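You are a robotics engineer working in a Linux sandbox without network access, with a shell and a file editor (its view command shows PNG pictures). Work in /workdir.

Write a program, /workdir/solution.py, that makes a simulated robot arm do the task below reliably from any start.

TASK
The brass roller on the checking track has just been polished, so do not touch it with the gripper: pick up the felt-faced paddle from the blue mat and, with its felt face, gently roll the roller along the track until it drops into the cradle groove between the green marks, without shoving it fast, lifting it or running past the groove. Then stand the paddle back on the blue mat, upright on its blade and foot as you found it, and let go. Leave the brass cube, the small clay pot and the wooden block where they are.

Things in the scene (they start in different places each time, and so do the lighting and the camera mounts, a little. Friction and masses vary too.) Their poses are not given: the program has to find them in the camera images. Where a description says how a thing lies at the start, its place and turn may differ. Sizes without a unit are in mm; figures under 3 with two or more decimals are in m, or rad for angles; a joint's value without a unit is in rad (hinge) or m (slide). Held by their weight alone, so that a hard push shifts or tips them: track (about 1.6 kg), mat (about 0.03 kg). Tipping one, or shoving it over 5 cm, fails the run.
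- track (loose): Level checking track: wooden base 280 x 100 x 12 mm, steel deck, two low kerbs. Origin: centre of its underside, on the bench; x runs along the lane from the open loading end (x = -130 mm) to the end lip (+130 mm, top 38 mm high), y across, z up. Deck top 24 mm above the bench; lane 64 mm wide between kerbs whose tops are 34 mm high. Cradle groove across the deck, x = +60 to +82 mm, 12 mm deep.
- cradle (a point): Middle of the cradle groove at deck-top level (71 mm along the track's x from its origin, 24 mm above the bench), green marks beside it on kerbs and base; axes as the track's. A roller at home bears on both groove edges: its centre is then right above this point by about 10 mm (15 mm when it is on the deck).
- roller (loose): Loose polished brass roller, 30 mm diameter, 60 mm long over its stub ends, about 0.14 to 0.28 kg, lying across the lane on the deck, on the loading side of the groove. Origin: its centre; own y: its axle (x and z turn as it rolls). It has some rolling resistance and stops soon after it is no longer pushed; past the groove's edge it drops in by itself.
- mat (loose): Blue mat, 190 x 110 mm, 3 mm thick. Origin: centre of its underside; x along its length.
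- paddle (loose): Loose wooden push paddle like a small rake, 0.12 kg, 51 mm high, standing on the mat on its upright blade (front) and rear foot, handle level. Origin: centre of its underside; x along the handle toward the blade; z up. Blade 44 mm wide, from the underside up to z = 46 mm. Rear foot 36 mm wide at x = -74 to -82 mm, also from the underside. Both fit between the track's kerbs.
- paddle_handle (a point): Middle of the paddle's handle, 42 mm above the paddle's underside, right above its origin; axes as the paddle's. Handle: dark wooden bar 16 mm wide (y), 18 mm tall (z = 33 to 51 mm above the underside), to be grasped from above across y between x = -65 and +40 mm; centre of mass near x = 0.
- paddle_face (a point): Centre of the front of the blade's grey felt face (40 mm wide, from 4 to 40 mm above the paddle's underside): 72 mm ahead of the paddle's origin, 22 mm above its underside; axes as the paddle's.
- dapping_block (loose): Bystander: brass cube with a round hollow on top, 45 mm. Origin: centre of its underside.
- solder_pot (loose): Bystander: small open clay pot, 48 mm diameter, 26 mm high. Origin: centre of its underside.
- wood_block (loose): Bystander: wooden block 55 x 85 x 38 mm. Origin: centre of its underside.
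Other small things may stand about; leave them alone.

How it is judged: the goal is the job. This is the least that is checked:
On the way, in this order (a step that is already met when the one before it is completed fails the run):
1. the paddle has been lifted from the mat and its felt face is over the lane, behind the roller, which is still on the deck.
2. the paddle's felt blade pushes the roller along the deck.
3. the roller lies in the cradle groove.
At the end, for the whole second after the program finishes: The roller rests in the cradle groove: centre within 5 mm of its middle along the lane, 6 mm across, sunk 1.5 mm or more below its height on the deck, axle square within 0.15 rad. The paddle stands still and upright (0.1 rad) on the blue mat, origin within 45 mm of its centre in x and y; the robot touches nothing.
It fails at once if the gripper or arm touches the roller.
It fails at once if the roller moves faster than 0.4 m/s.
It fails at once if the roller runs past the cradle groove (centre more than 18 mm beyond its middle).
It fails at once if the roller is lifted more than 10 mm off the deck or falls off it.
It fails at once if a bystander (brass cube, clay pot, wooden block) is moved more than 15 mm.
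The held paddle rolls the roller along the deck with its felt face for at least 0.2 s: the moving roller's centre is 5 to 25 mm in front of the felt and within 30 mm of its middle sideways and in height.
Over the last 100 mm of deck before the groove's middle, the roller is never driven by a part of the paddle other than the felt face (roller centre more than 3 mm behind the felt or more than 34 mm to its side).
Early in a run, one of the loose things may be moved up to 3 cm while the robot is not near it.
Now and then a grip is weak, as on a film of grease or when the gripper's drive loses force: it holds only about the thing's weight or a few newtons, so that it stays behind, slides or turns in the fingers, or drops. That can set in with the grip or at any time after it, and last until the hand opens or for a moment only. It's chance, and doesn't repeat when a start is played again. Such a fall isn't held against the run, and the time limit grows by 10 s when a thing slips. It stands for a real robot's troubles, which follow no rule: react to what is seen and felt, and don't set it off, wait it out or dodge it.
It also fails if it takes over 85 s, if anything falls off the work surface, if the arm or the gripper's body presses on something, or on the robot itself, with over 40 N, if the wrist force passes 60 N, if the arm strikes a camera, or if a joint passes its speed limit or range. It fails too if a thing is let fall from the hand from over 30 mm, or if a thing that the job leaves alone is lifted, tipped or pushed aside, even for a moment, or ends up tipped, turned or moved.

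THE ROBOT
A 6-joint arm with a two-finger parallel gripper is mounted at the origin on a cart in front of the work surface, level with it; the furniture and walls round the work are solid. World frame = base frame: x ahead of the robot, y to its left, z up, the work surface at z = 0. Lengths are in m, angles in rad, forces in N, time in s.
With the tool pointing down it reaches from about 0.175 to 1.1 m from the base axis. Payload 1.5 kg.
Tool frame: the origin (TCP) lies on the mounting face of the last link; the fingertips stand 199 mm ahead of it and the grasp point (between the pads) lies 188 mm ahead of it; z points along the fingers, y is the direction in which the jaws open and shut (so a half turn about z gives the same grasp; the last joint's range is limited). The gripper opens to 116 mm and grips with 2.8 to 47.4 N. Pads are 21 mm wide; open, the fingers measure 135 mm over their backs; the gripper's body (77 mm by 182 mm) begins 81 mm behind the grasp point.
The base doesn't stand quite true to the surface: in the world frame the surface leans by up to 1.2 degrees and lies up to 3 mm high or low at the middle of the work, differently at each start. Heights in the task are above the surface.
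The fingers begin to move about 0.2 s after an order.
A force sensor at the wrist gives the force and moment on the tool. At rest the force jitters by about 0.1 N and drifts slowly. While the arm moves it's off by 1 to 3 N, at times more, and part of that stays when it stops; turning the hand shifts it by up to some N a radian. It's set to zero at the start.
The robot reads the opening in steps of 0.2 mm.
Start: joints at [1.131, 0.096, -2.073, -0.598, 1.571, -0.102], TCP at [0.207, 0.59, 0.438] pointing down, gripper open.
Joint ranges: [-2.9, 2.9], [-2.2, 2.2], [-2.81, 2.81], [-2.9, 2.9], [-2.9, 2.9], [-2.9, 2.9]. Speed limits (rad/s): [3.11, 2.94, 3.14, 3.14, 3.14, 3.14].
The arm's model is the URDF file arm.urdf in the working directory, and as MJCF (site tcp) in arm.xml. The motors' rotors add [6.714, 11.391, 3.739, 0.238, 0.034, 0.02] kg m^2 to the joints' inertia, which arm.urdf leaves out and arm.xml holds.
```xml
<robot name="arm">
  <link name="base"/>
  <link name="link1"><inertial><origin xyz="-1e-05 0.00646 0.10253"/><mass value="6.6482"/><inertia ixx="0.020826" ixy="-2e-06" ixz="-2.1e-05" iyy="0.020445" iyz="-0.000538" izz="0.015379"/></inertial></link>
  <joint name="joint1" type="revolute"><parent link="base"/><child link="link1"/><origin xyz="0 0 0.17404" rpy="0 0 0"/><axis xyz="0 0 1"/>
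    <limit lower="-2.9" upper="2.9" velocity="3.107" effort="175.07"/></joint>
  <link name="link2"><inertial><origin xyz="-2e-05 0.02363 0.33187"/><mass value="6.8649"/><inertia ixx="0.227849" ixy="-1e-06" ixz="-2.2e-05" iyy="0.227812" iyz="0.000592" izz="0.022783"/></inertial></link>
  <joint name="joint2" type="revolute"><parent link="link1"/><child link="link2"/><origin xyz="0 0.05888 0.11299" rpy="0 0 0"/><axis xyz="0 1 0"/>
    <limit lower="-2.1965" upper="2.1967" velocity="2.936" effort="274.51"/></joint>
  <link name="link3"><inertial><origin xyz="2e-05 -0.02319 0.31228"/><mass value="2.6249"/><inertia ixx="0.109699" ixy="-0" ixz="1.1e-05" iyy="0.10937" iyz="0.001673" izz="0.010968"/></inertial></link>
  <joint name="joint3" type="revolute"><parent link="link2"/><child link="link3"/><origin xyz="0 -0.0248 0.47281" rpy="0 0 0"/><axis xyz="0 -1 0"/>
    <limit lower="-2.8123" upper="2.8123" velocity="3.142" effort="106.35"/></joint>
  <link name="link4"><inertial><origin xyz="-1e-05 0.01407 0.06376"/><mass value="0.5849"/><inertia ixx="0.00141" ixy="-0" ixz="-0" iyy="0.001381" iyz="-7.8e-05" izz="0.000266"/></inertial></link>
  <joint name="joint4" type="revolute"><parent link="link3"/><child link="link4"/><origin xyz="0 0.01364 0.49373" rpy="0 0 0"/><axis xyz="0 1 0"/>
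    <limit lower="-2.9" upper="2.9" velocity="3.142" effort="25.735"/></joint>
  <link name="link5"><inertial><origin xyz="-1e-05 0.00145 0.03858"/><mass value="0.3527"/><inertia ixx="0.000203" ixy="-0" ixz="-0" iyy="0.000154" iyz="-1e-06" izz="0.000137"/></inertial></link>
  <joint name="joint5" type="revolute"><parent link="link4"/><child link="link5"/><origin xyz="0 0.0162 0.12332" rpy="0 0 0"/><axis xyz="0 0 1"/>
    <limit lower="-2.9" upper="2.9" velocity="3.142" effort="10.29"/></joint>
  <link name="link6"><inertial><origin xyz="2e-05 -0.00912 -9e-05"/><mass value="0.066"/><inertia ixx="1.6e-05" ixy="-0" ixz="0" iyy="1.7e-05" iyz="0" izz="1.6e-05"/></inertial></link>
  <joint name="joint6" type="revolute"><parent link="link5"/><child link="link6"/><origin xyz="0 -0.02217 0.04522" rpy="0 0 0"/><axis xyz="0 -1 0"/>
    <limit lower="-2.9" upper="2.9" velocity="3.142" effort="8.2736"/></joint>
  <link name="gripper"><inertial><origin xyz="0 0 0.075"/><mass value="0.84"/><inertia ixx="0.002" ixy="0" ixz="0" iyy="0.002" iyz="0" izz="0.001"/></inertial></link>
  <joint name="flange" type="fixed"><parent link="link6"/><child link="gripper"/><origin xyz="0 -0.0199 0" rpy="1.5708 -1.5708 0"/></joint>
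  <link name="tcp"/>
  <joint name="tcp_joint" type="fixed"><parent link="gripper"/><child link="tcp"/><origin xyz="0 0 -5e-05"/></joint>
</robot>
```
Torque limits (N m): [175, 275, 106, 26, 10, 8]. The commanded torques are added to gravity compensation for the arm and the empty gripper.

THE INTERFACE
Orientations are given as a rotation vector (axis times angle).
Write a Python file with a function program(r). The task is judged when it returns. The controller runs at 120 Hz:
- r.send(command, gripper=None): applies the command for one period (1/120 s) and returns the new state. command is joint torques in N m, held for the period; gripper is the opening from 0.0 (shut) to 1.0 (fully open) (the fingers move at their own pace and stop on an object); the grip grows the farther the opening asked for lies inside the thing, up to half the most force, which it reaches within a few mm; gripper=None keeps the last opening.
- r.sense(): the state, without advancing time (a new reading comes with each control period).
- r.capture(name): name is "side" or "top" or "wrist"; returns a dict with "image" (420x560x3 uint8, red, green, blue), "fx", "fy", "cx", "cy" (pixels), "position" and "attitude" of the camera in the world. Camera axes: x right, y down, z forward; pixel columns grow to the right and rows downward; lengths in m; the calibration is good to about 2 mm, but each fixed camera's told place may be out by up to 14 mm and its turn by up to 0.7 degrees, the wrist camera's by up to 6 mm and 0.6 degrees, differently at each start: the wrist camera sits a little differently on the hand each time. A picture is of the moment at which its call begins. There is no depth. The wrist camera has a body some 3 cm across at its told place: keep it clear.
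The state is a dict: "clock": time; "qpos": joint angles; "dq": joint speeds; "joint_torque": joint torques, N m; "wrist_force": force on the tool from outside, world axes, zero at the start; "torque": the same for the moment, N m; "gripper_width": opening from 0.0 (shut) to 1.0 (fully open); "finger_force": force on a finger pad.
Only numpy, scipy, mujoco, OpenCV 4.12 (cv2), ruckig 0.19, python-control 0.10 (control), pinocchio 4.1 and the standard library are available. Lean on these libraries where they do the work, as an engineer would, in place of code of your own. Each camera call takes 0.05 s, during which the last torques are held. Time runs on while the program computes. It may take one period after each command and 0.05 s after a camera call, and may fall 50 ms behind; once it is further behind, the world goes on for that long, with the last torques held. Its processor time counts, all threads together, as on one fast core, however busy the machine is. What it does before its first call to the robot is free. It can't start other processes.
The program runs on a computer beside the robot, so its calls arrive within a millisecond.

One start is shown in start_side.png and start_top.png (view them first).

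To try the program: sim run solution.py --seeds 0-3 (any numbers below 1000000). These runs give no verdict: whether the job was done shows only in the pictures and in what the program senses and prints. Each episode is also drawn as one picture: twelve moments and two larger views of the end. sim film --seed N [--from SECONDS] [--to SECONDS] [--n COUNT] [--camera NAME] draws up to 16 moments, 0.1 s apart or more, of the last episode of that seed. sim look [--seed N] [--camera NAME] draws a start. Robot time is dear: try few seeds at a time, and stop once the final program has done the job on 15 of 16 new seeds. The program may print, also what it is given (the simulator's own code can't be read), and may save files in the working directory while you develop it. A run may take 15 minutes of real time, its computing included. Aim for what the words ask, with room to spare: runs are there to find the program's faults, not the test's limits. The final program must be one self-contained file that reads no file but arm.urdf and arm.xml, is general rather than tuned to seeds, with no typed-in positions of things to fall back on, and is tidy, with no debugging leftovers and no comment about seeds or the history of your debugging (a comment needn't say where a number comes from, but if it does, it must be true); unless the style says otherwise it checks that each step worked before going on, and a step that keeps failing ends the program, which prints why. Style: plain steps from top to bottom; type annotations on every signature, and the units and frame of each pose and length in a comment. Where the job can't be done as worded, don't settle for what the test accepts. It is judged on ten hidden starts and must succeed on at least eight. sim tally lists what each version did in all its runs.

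View /workdir/start_side.png

View /workdir/start_top.png

```bash
cd /workdir; ls -la; cat arm.xml; sim --help; nproc; python -V
```

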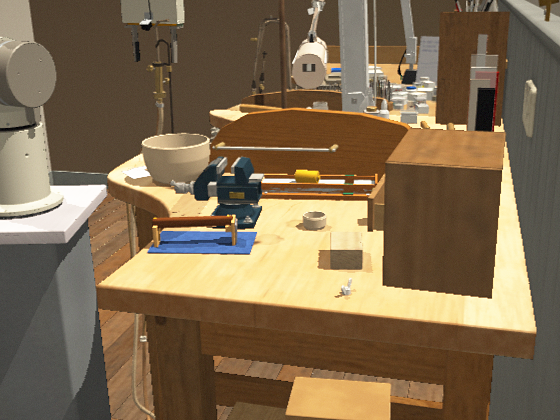

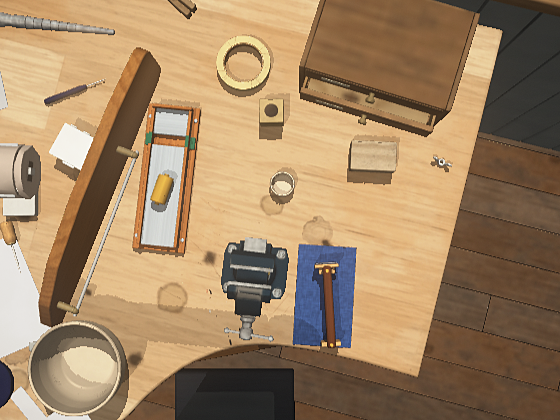

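```text
total 736
drwxr-xr-x  3 agent agent   4096 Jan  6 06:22 .
drwxr-xr-x 23 root  root    4096 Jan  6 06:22 ..
-rw-r--r--  1 agent agent   3053 Jan  1  1970 arm.urdf
-rw-r--r--  1 agent agent   2089 Jan  1  1970 arm.xml
drwxr-xr-x  2 agent agent   4096 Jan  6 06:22 pics
-rw-r--r--  1 agent agent 379738 Jan  1  1970 start_side.png
-rw-r--r--  1 agent agent 348720 Jan  1  1970 start_top.png
<mujoco model="arm">
  <compiler angle="radian" eulerseq="XYZ"/>
  <worldbody>
    <body name="link1" pos="0 0 0.17404" euler="0 0 0">
      <joint name="joint1" axis="0 0 1" range="-2.9 2.9" armature="6.71"/>
      <inertial pos="-1e-05 0.00646 0.10253" mass="6.6482" fullinertia="0.020826 0.020445 0.015379 -2e-06 -2.1e-05 -0.000538"/>
      <body name="link2" pos="0 0.05888 0.11299" euler="0 0 0">
        <joint name="joint2" axis="0 1 0" range="-2.1965 2.1967" armature="11.4"/>
        <inertial pos="-2e-05 0.02363 0.33187" mass="6.8649" fullinertia="0.227849 0.227812 0.022783 -1e-06 -2.2e-05 0.000592"/>
        <body name="link3" pos="0 -0.0248 0.47281" euler="0 0 0">
          <joint name="joint3" axis="0 -1 0" range="-2.8123 2.8123" armature="3.74"/>
          <inertial pos="2e-05 -0.02319 0.31228" mass="2.6249" fullinertia="0.109699 0.10937 0.010968 -0 1.1e-05 0.001673"/>
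          <body name="link4" pos="0 0.01364 0.49373" euler="0 0 0">
            <joint name="joint4" axis="0 1 0" range="-2.9 2.9" armature="0.238"/>
            <inertial pos="-1e-05 0.01407 0.06376" mass="0.5849" fullinertia="0.00141 0.001381 0.000266 -0 -0 -7.8e-05"/>
            <body name="link5" pos="0 0.0162 0.12332" euler="0 0 0">
              <joint name="joint5" axis="0 0 1" range="-2.9 2.9" armature="0.034"/>
              <inertial pos="-1e-05 0.00145 0.03858" mass="0.3527" fullinertia="0.000203 0.000154 0.000137 -0 -0 -1e-06"/>
              <body name="link6" pos="0 -0.02217 0.04522" euler="0 0 0">
                <joint name="joint6" axis="0 -1 0" range="-2.9 2.9" armature="0.0198"/>
                <inertial pos="2e-05 -0.00912 -9e-05" mass="0.066" fullinertia="1.6e-05 1.7e-05 1.6e-05 -0 0 0"/>
                <body name="gripper" pos="0 -0.0199 0" euler="1.5708 -1.5708 0">
                  <inertial pos="0 0 0.075" mass="0.84" diaginertia="0.002 0.002 0.001"/>
                  <site name="tcp" pos="0 0 -5e-05"/>
                </body>
              </body>
            </body>
          </body>
        </body>
      </body>
    </body>
  </worldbody>
</mujoco>usage: sim [-h] {run,look,film,tally} ...

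positional arguments:
  {run,look,film,tally}

options:
  -h, --help            show this help message and exit
4
Python 3.13.15
```

```bash
cd /workdir; for c in run look film tally; do sim $c --help; done; for s in 0 1 2 3 4 5; do sim look --seed $s --camera top; done; sim look --seed 0 --camera wrist; ls pics
```

```text
usage: sim run [-h] [--seeds SEEDS] [--film] program

positional arguments:
  program

options:
  -h, --help     show this help message and exit
  --seeds SEEDS
  --film
usage: sim look [-h] [--seed SEED] [--camera CAMERA]

options:
  -h, --help       show this help message and exit
  --seed SEED
  --camera CAMERA
usage: sim film [-h] [--seed SEED] [--from START] [--to STOP] [--n N]
                [--camera CAMERA]

options:
  -h, --help       show this help message and exit
  --seed SEED
  --from START
  --to STOP
  --n N
  --camera CAMERA
usage: sim tally [-h] [program]

positional arguments:
  program

options:
  -h, --help  show this help message and exit
picture: /workdir/pics/look_1.png
picture: /workdir/pics/look_2.png
picture: /workdir/pics/look_3.png
picture: /workdir/pics/look_4.png
picture: /workdir/pics/look_5.png
picture: /workdir/pics/look_6.png
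picture: /workdir/pics/look_7.png
look_1.png
look_2.png
look_3.png
look_4.png
look_5.png
look_6.png
look_7.png
```

```bash
cd /workdir; python -c "
import cv2,numpy as np
im=[cv2.imread(f'pics/look_{i}.png') for i in range(1,8)]
print([i.shape for i in im])
cv2.imwrite('m.png',np.vstack([np.hstack(im[:3]),np.hstack(im[3:6])]))"
```

View /workdir/m.png

View /workdir/pics/look_7.png

```text
[(420, 560, 3), (420, 560, 3), (420, 560, 3), (420, 560, 3), (420, 560, 3), (420, 560, 3), (420, 560, 3)]
```

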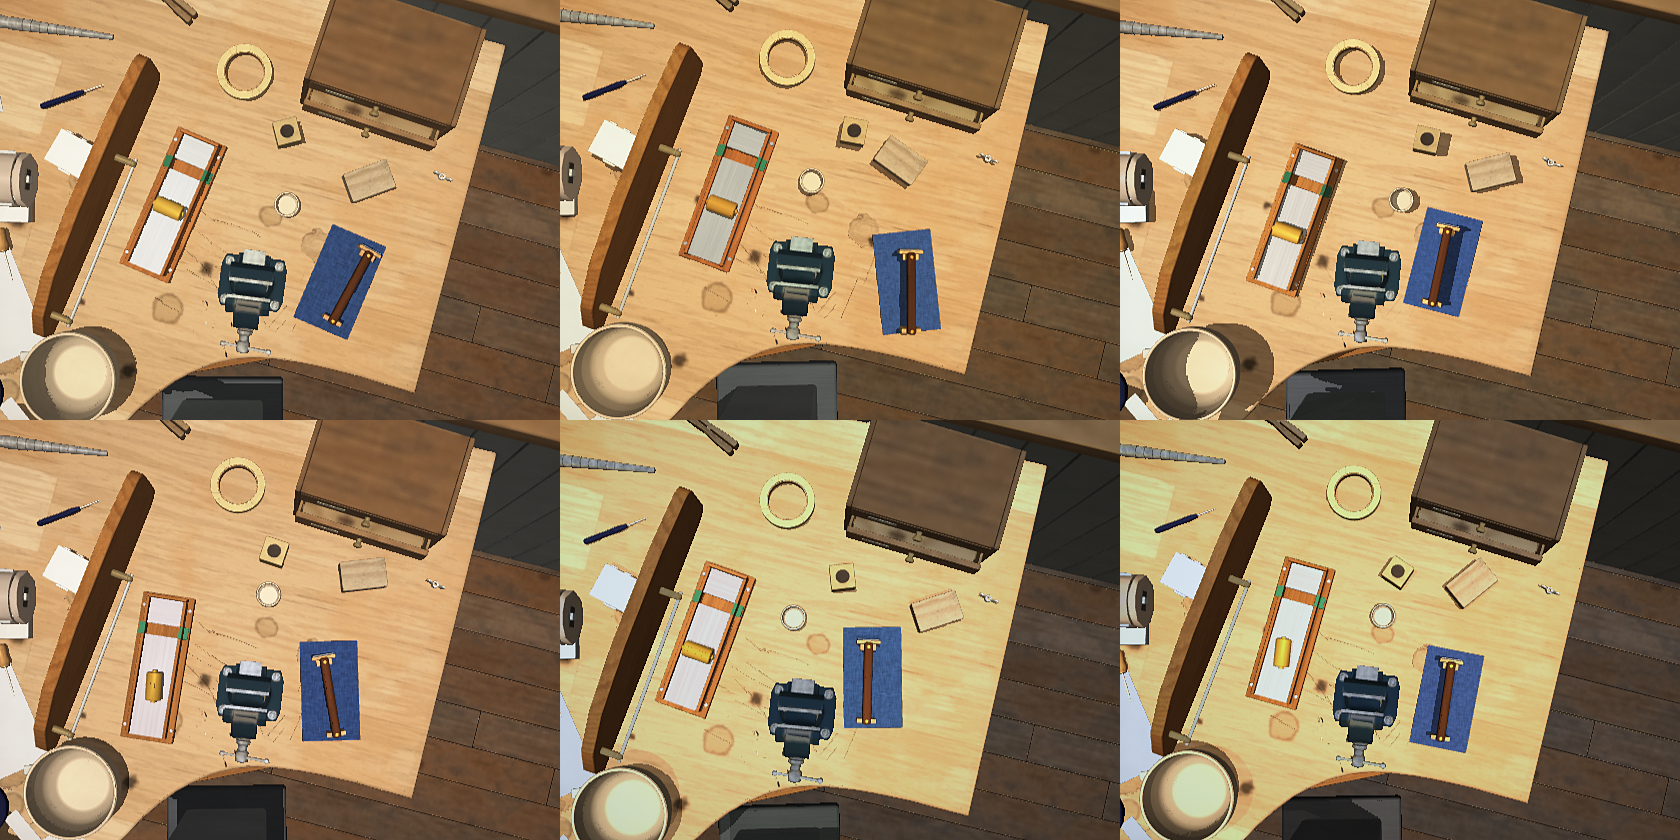

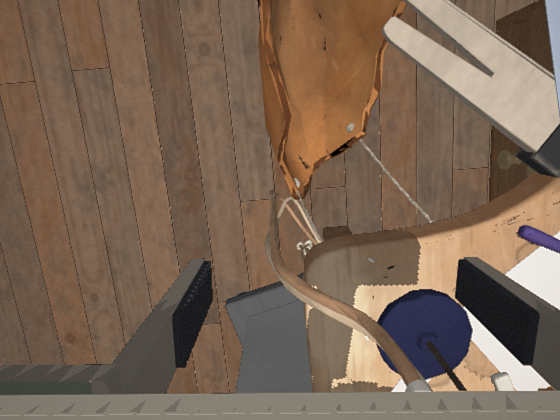

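```bash
cd /workdir; for s in $(seq 6 23); do sim look --seed $s --camera top >/dev/null; done; python -c "
import cv2,numpy as np
ids=list(range(1,7))+list(range(8,26))
im=[cv2.resize(cv2.imread(f'pics/look_{i}.png')[90:330,105:240],None,fx=1.8,fy=1.8,interpolation=cv2.INTER_CUBIC) for i in ids]
for k,i in enumerate(im): cv2.putText(i,str(k),(5,25),0,.8,(255,0,0),2)
cv2.imwrite('m.png',np.vstack([np.hstack(im[k:k+8]) for k in (0,8,16)]))"
```

View /workdir/m.png

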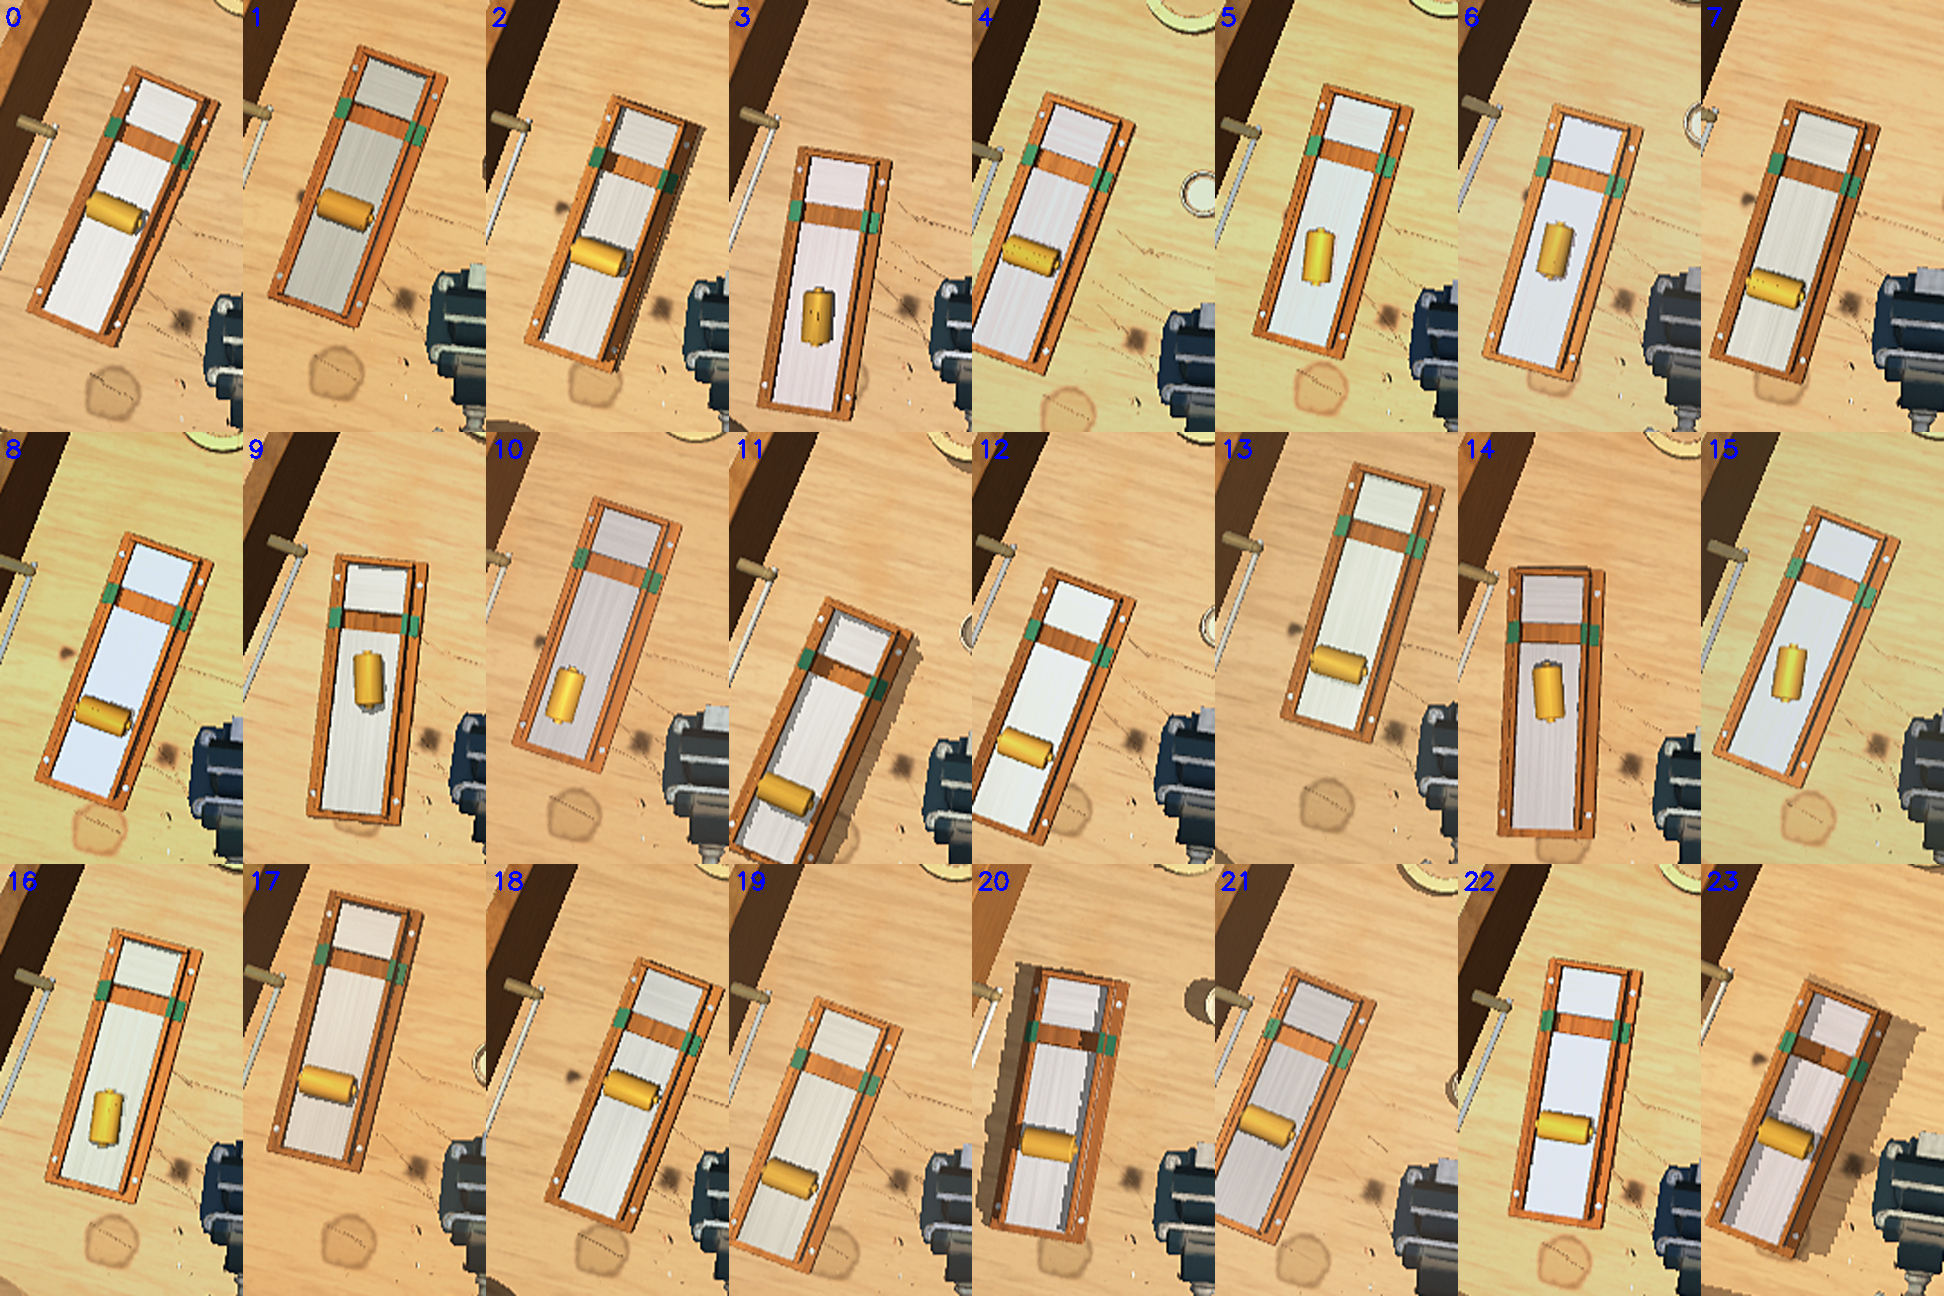

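```bash
cd /workdir; mkdir -p dev data; cat > dev/e0.py <<'E'
import numpy as np, mujoco, pickle
def program(r):
    s=r.sense(); print(s)
    m=mujoco.MjModel.from_xml_path('arm.xml'); d=mujoco.MjData(m); d.qpos[:]=s['qpos']; mujoco.mj_forward(m,d)
    R=d.site_xmat[0].reshape(3,3); p=d.site_xpos[0]; print(p,R)
    from scipy.spatial.transform import Rotation as Ro
    for n in ('top','side','wrist'):
        c=r.capture(n); print(n,{k:v for k,v in c.items() if k!='image'})
        Rc=Ro.from_rotvec(c['attitude']).as_matrix(); print(Rc.round(3))
        pickle.dump(c,open(f'data/e0_{n}.pkl','wb'))
    print(R.T@(np.array(c['position'])-p), R.T@Rc)
    print([x for x in dir(r) if not x.startswith('_')])
E
sim run dev/e0.py --seeds 3; sim look --seed 3
```

```text
seed 3: ran (1.45 s)
  peaks (forces smoothed over 0.04 s; joint_speed as a share of its limit): {'wrist_N': 0.04, 'joint_speed': 0.0}
  printed:
    {'clock': 0.0, 'qpos': array([ 1.13049297,  0.09602853, -2.07382408, -0.59746756,  1.57080297,
           -0.10250004]), 'dq': array([-3.60426532e-04,  3.92289861e-04,  7.23133873e-05,  4.16235171e-04,
           -1.51154062e-04, -4.02296904e-04]), 'joint_torque': array([ 4.12394750e-01, -2.09730124e+01,  1.62123648e+01, -2.35419382e+00,
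            1.36909926e-02, -3.90844857e-04]), 'wrist_force': array([0., 0., 0.]), 'torque': array([-0.00363877,  0.00056993,  0.00277393]), 'finger_force': 0.0, 'gripper_width': 1.0004309601792793}
    [0.20709482 0.58952298 0.43697772] [[ 3.31418287e-01  9.43483676e-01 -6.86609368e-04]
     [ 9.43482604e-01 -3.31418954e-01 -1.43313509e-03]
     [-1.57969492e-03 -1.72836816e-04 -9.99998737e-01]]
    top {'fx': 724.1825884048505, 'fy': 724.1825884048505, 'cx': 275.51676327098596, 'cy': 213.83247986187135, 'position': array([ 0.52598805, -0.17825452,  1.39167792]), 'attitude': array([-2.17907694,  2.20604138, -0.05362862])}
    [[-0.012 -0.999  0.053]
     [-1.     0.012  0.004]
     [-0.004 -0.053 -0.999]]
    side {'fx': 670.8979224470477, 'fy': 670.8979224470477, 'cx': 288.81496990029933, 'cy': 199.33744214379496, 'position': array([ 0.60242936, -1.42875505,  0.44577933]), 'attitude': array([-1.88467363, -0.03578632, -0.04378067])}
    [[ 0.999  0.047  0.012]
     [ 0.003 -0.309  0.951]
     [ 0.048 -0.95  -0.309]]
    wrist {'fx': 397.54702483274616, 'fy': 397.54702483274616, 'cx': 286.34683393333364, 'cy': 218.35681878345727, 'position': array([0.20975284, 0.66022504, 0.4167504 ]), 'attitude': array([ 2.87307904, -0.49057547, -0.05755359])}
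    [[ 0.943 -0.323 -0.076]
     [-0.332 -0.919 -0.215]
     [-0.001  0.228 -0.974]]
    [ 0.06761903 -0.02092071  0.02012415] [[-5.03178602e-04 -9.74078089e-01 -2.26211457e-01]
     [ 9.99999759e-01 -3.82136698e-04 -5.78872080e-04]
     [ 4.77422911e-04 -2.26211694e-01  9.74078047e-01]]
    ['Unreachable', 'capture', 'send', 'sense']
1 run
picture: /workdir/pics/look_26.png
```

View /workdir/pics/look_26.png

```bash
cd /workdir; ls pics data; python -c "
import pickle,numpy as np,cv2
from scipy.spatial.transform import Rotation as Ro
c=pickle.load(open('data/e0_top.pkl','rb'))
R=Ro.from_rotvec(c['attitude']).as_matrix()
for n,u,v,z in [('track',158,248,.024),('mat',330,270,0),('vise',250,270,.05),('board',100,190,.1),('box',330,80,.15),('bowl',70,370,.08)]:
  d=R@[(u-c['cx'])/c['fx'],(v-c['cy'])/c['fy'],1]; print(n,c['position']+d*(z-c['position'][2])/d[2])
s=pickle.load(open('data/e0_side.pkl','rb'));cv2.imwrite('m.png',cv2.resize(s['image'][...,::-1],None,fx=2.5,fy=2.5,interpolation=cv2.INTER_CUBIC))
"
```

View /workdir/m.png

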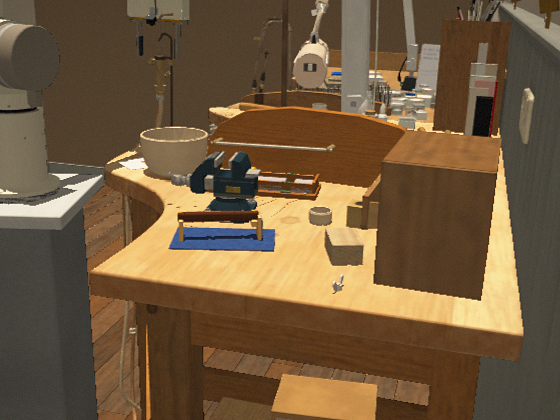

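```text
data:
e0_side.pkl
e0_top.pkl
e0_wrist.pkl

pics:
look_1.png
look_10.png
look_11.png
look_12.png
look_13.png
look_14.png
look_15.png
look_16.png
look_17.png
look_18.png
look_19.png
look_2.png
look_20.png
look_21.png
look_22.png
look_23.png
look_24.png
look_25.png
look_26.png
look_3.png
look_4.png
look_5.png
look_6.png
look_7.png
look_8.png
look_9.png
track [0.53669605 0.04948802 0.024     ]
mat [ 0.49075274 -0.27611737  0.        ]
vise [ 0.49380315 -0.12482038  0.05      ]
board [0.64114835 0.14041613 0.1       ]
box [ 0.82297179 -0.2708777   0.15      ]
bowl [0.31936603 0.19905719 0.08      ]
```

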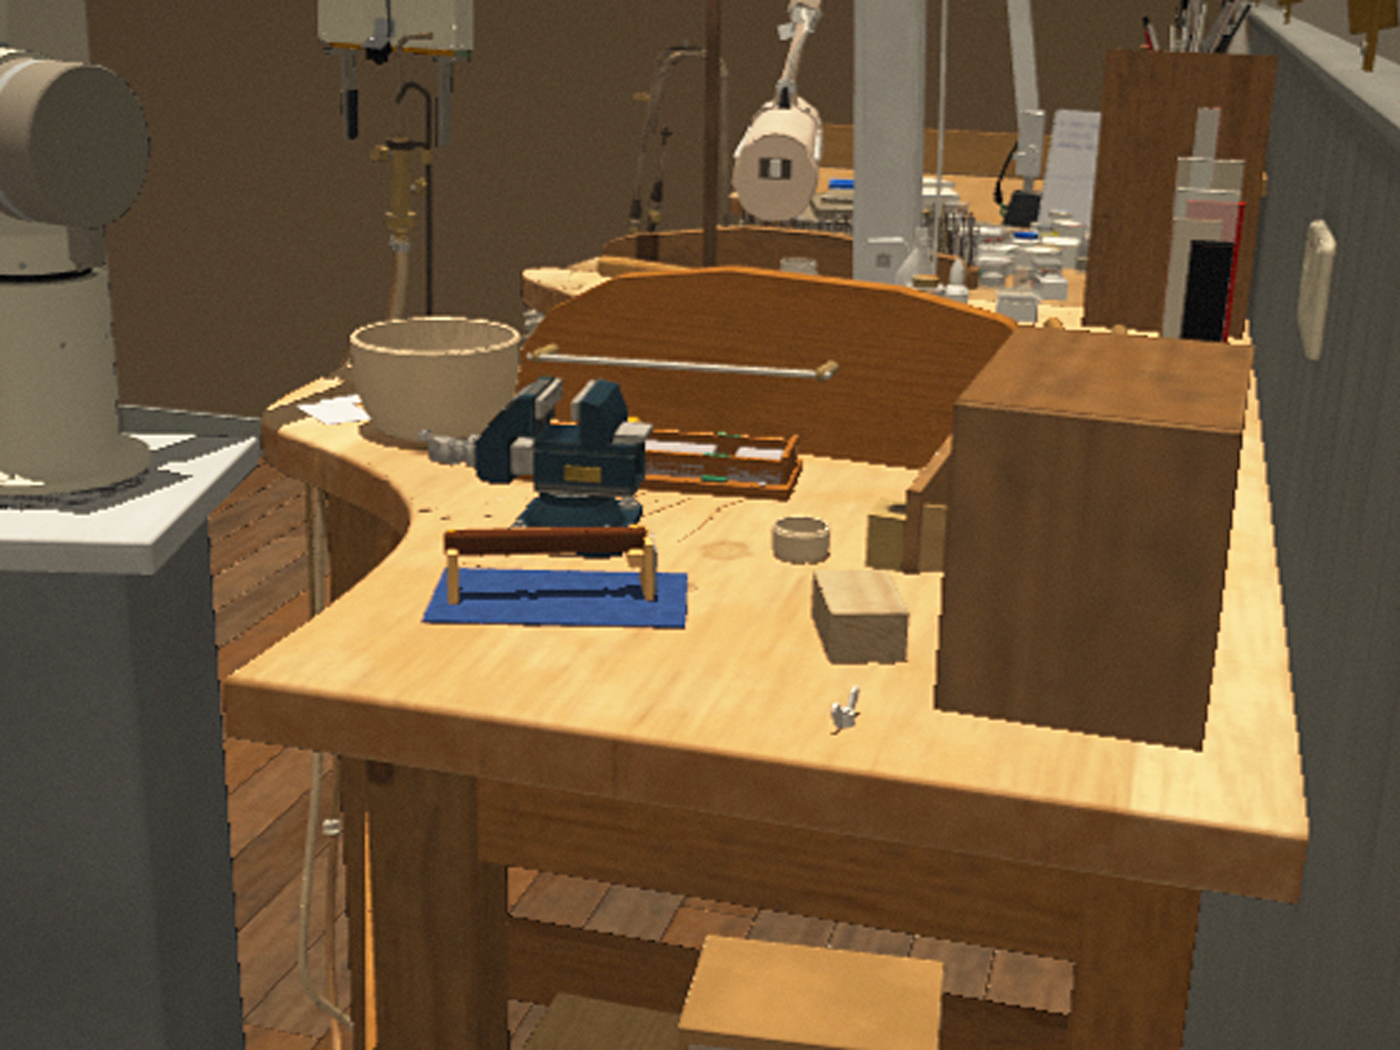

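```bash
cd /workdir; cat > dev/lib.py <<'E'
import numpy as np, mujoco, pickle, cv2, time
from scipy.spatial.transform import Rotation as Ro
DT=1/120
def down(yaw,pitch=0.):
    return Ro.from_euler('ZYX',[yaw,pitch,np.pi]).as_matrix()
class Arm:
    def __init__(s,r):
        s.r=r; s.m=mujoco.MjModel.from_xml_path('arm.xml'); s.m.opt.gravity[:]=0; s.d=mujoco.MjData(s.m)
        s.s=r.sense(); s.q=s.s['qpos'].copy(); s.v=np.zeros(6); s.I=np.zeros(6); s.log=[]; s.g=1.
        s.p,s.R=s.fk(s.q)
    def fk(s,q):
        s.d.qpos[:]=q; mujoco.mj_kinematics(s.m,s.d); R=s.d.site_xmat[0].reshape(3,3).copy()
        return s.d.site_xpos[0]+R[:,2]*.188,R
    def ik(s,p,R):
        q=s.q.copy(); J=np.zeros((6,6))
        for _ in range(2):
            p0,R0=s.fk(q); mujoco.mj_comPos(s.m,s.d); mujoco.mj_jac(s.m,s.d,J[:3],J[3:],p0,s.m.site_bodyid[0])
            q+=np.linalg.solve(J,np.r_[p-p0,Ro.from_matrix(R@R0.T).as_rotvec()])
        return q
    def step(s,p=None,R=None):
        if p is not None: s.p,s.R=p,R
        q=s.ik(s.p,s.R); v=(q-s.q)/DT; a=(v-s.v)/DT
        e=s.q-s.s['qpos']; ed=(v+s.v)/2-s.s['dq']
        s.q,s.v=q,v
        s.d.qpos[:]=s.s['qpos']; s.d.qvel[:]=v; mujoco.mj_forward(s.m,s.d); M=np.zeros((6,6)); mujoco.mj_fullM(s.m,M,s.d.qM)
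        w=30
        s.I+=M@(w*w*6*e)*DT
        tau=M@(a+w*w*e+1.7*w*ed)+s.I+s.d.qfrc_bias
        s.s=s.r.send(tau,s.g)
        s.log.append(np.r_[s.s['clock'],e,v,tau,s.s['wrist_force'],s.s['torque'],s.s['gripper_width'],s.s['finger_force'],s.fk(s.s['qpos'])[0]-s.p,s.s['dq']])
    def move(s,p,R,T):
        p0,R0=s.p.copy(),s.R.copy(); rv=Ro.from_matrix(R@R0.T).as_rotvec(); n=int(T/DT); p=np.array(p,float)
        for i in range(1,n+1):
            t=i/n; u=t**3*(10-15*t+6*t*t); s.step(p0+u*(p-p0),Ro.from_rotvec(u*rv).as_matrix()@R0)
    def wait(s,T):
        for _ in range(int(T/DT)): s.step()
    def cap(s,n):
        q=s.s['qpos'].copy(); c=s.r.capture(n); c['q']=q; s.s=s.r.sense(); return c
E
cat > dev/e1_body.py <<'E'
def program(r):
    a=Arm(r); out=[]; top=a.cap('top'); side=a.cap('side')
    a.move([.2,.38,.33],down(1.0),1.5)
    a.move([.45,0,.3],down(-.2),2); a.wait(.3); out.append(a.cap('wrist'))
    for p,y in [([.5,.02,.2],-.2),([.48,.03,.13],-.2),([.56,.0,.13],-.2),([.5,-.1,.22],-.2),([.48,-.27,.22],0),([.47,-.28,.12],0)]:
        a.move(p,down(y),1.2); a.wait(.3); out.append(a.cap('wrist'))
    a.wait(.3)
    pickle.dump((top,side,out,np.array(a.log)),open('data/e1.pkl','wb'))
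E
cat dev/lib.py dev/e1_body.py > dev/e1.py; python -c "import mujoco;print(mujoco.__version__, mujoco.mj_fullM.__doc__)"; python -c "import matplotlib"
```

```text
3.10.0 mj_fullM(m: mujoco._structs.MjModel, d: mujoco._structs.MjData, dst: typing.Annotated[numpy.typing.NDArray[numpy.float64], "[m, n]", "flags.writeable", "flags.c_contiguous"]) -> None

Convert sparse inertia matrix into full (i.e. dense) matrix.
```

```bash
cd /workdir; sed -i 's/mj_fullM(s.m,M,s.d.qM)/mj_fullM(s.m,s.d,M)/' dev/lib.py; cat dev/lib.py dev/e1_body.py > dev/e1.py; sim run dev/e1.py --seeds 3; cat > dev/p1.py <<'E'
import pickle,numpy as np,cv2,matplotlib.pyplot as plt
top,side,out,L=pickle.load(open('data/e1.pkl','rb'))
im=[c['image'][...,::-1] for c in out]+[top['image'][...,::-1]]*2
cv2.imwrite('m.png',np.vstack([np.hstack(im[k:k+3]) for k in (0,3,6)]))
f,ax=plt.subplots(5,1,figsize=(16,14))
for a,(i,j,n) in zip(ax,[(1,7,'e'),(7,13,'v'),(13,19,'tau'),(19,22,'F'),(27,30,'ep')]): a.plot(L[:,0],L[:,i:j]); a.set_title(n); a.grid(); a.legend(range(6))
plt.savefig('p.png')
E
python dev/p1.py
```

View /workdir/m.png

View /workdir/p.png

```text
seed 3: stopped at 1.02 s: the force at the wrist passed 60 N (1.02 s)
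  peaks (forces smoothed over 0.04 s; joint_speed as a share of its limit): {'wrist_N': 68.71, 'joint_speed': 0.79}
seed 3 drawn, picture: /workdir/pics/film_2_3.png
1 run
Traceback (most recent call last):
  File "/workdir/dev/p1.py", line 2, in <module>
    top,side,out,L=pickle.load(open('data/e1.pkl','rb'))
                               ~~~~^^^^^^^^^^^^^^^^^^^^
FileNotFoundError: [Errno 2] No such file or directory: 'data/e1.pkl'
```

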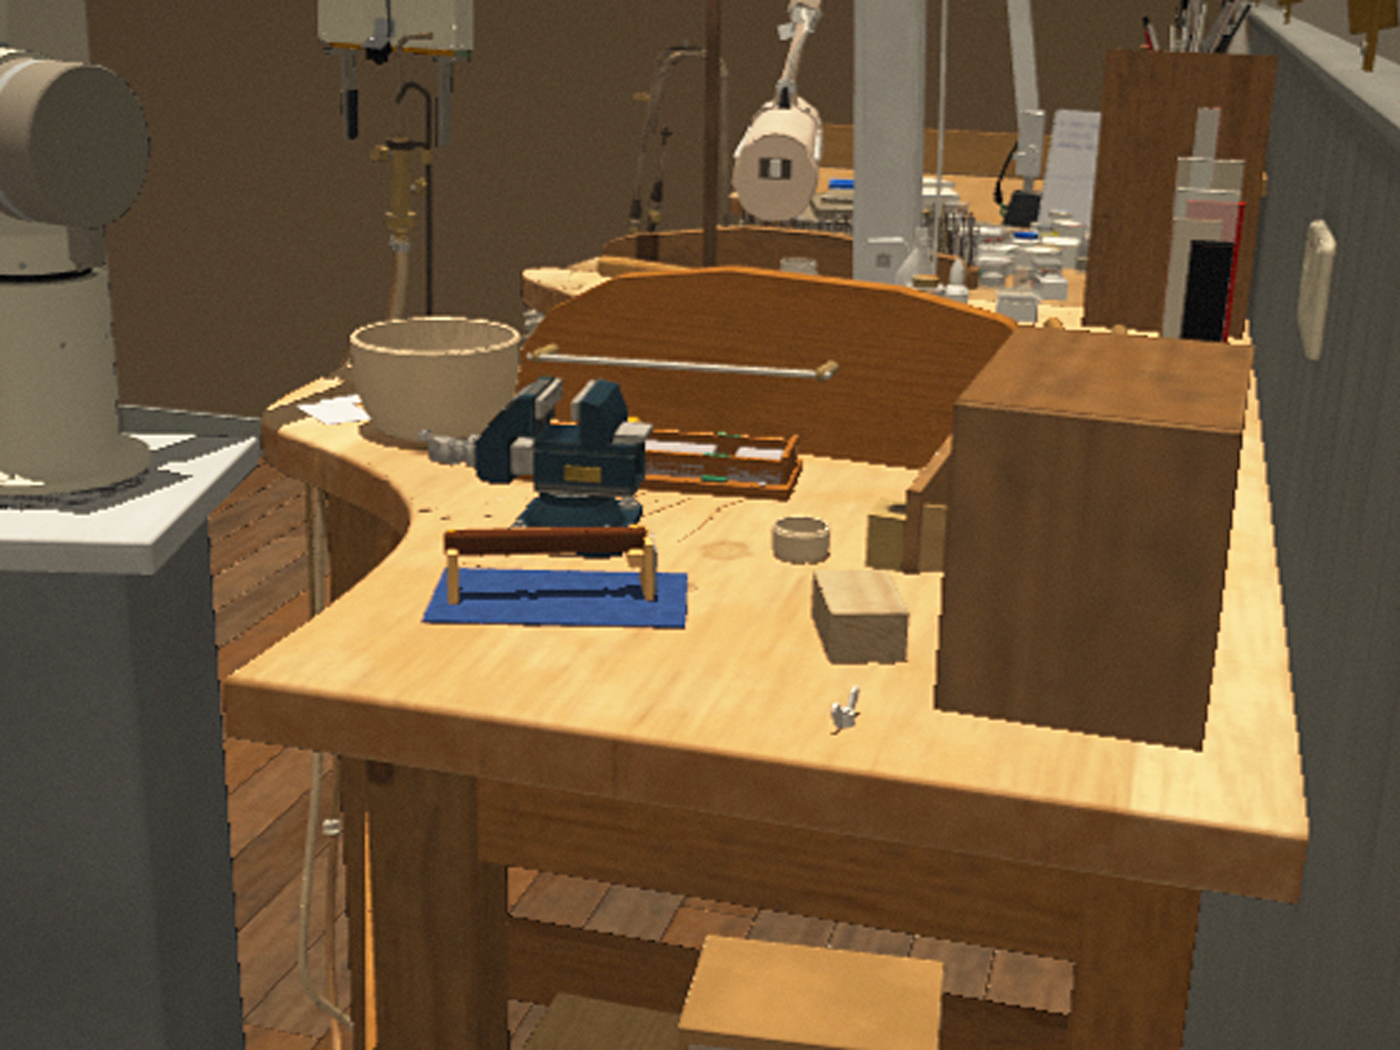

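```text
The path /workdir/p.png does not exist. Please provide a valid path.
```

View /workdir/pics/film_2_3.png

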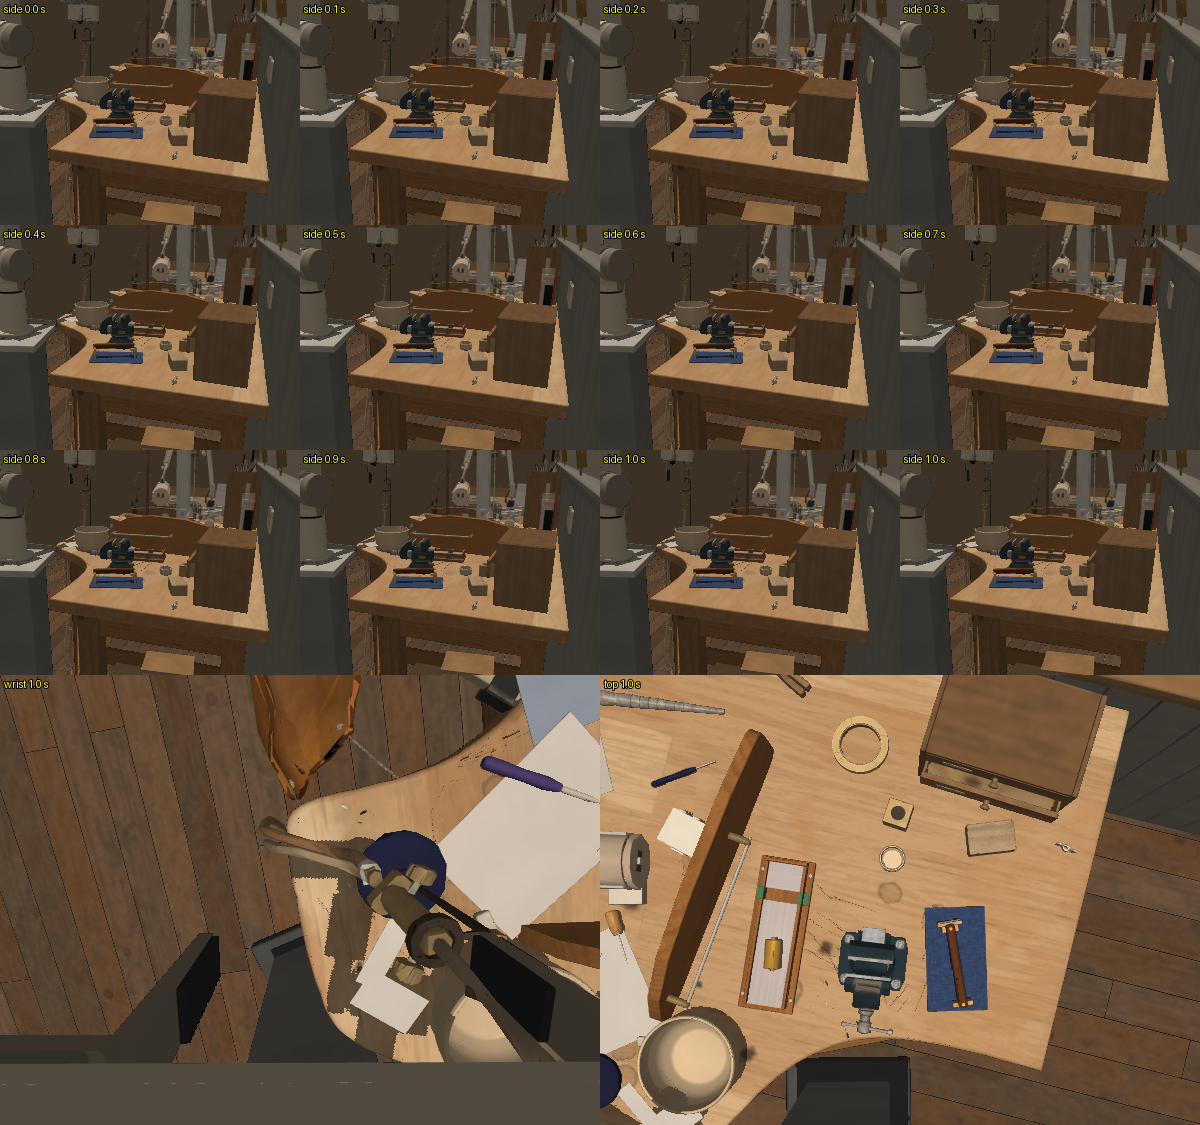

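```bash
cd /workdir; cat > dev/tri.py <<'E'
import pickle,numpy as np
from scipy.spatial.transform import Rotation as Ro
T=pickle.load(open('data/e0_top.pkl','rb'));S=pickle.load(open('data/e0_side.pkl','rb'))
def ray(c,u,v): d=Ro.from_rotvec(c['attitude']).apply([(u-c['cx'])/c['fx'],(v-c['cy'])/c['fy'],1]); return c['position'],d
def aty(u,v,y): o,d=ray(S,u/2.5,v/2.5); return (o+d*(y-o[1])/d[1]).round(3)
print('torch',aty(410,83,.4),aty(410,83,.45)); print('board top',aty(730,268,.15),aty(590,280,.18),'vise',aty(590,380,-.12),'rail',aty(680,365,.12),'bowl',aty(430,335,.2),'lamp',aty(775,110,.3),'box',aty(1020,330,-.15))
E
python dev/tri.py
sed -i 's/    a.move(\[.2,.38,.33\],down(1.0),1.5)/    a.move([a.p[0],a.p[1],.43],a.R,1.1); a.move([.36,.15,.43],down(.2),1.8)/; s/a.move(\[.45,0,.3\],down(-.2),2)/a.move([.45,0,.3],down(-.2),1.2)/' dev/e1_body.py; cat dev/lib.py dev/e1_body.py > dev/e1.py; sim run dev/e1.py --seeds 3; python dev/p1.py
```

```text
torch [0.273 0.4   0.299] [0.264 0.45  0.295]
board top [0.619 0.15  0.163] [0.485 0.18  0.139] vise [ 0.509 -0.12   0.115] rail [0.576 0.12  0.073] bowl [0.326 0.2   0.072] lamp [0.658 0.3   0.298] box [ 0.843 -0.15   0.179]
seed 3: ran (15.45 s)
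  peaks (forces smoothed over 0.04 s; joint_speed as a share of its limit): {'wrist_N': 0.81, 'joint_speed': 0.33}
seed 3 drawn, picture: /workdir/pics/film_3_3.png
1 run
```

View /workdir/m.png

View /workdir/p.png

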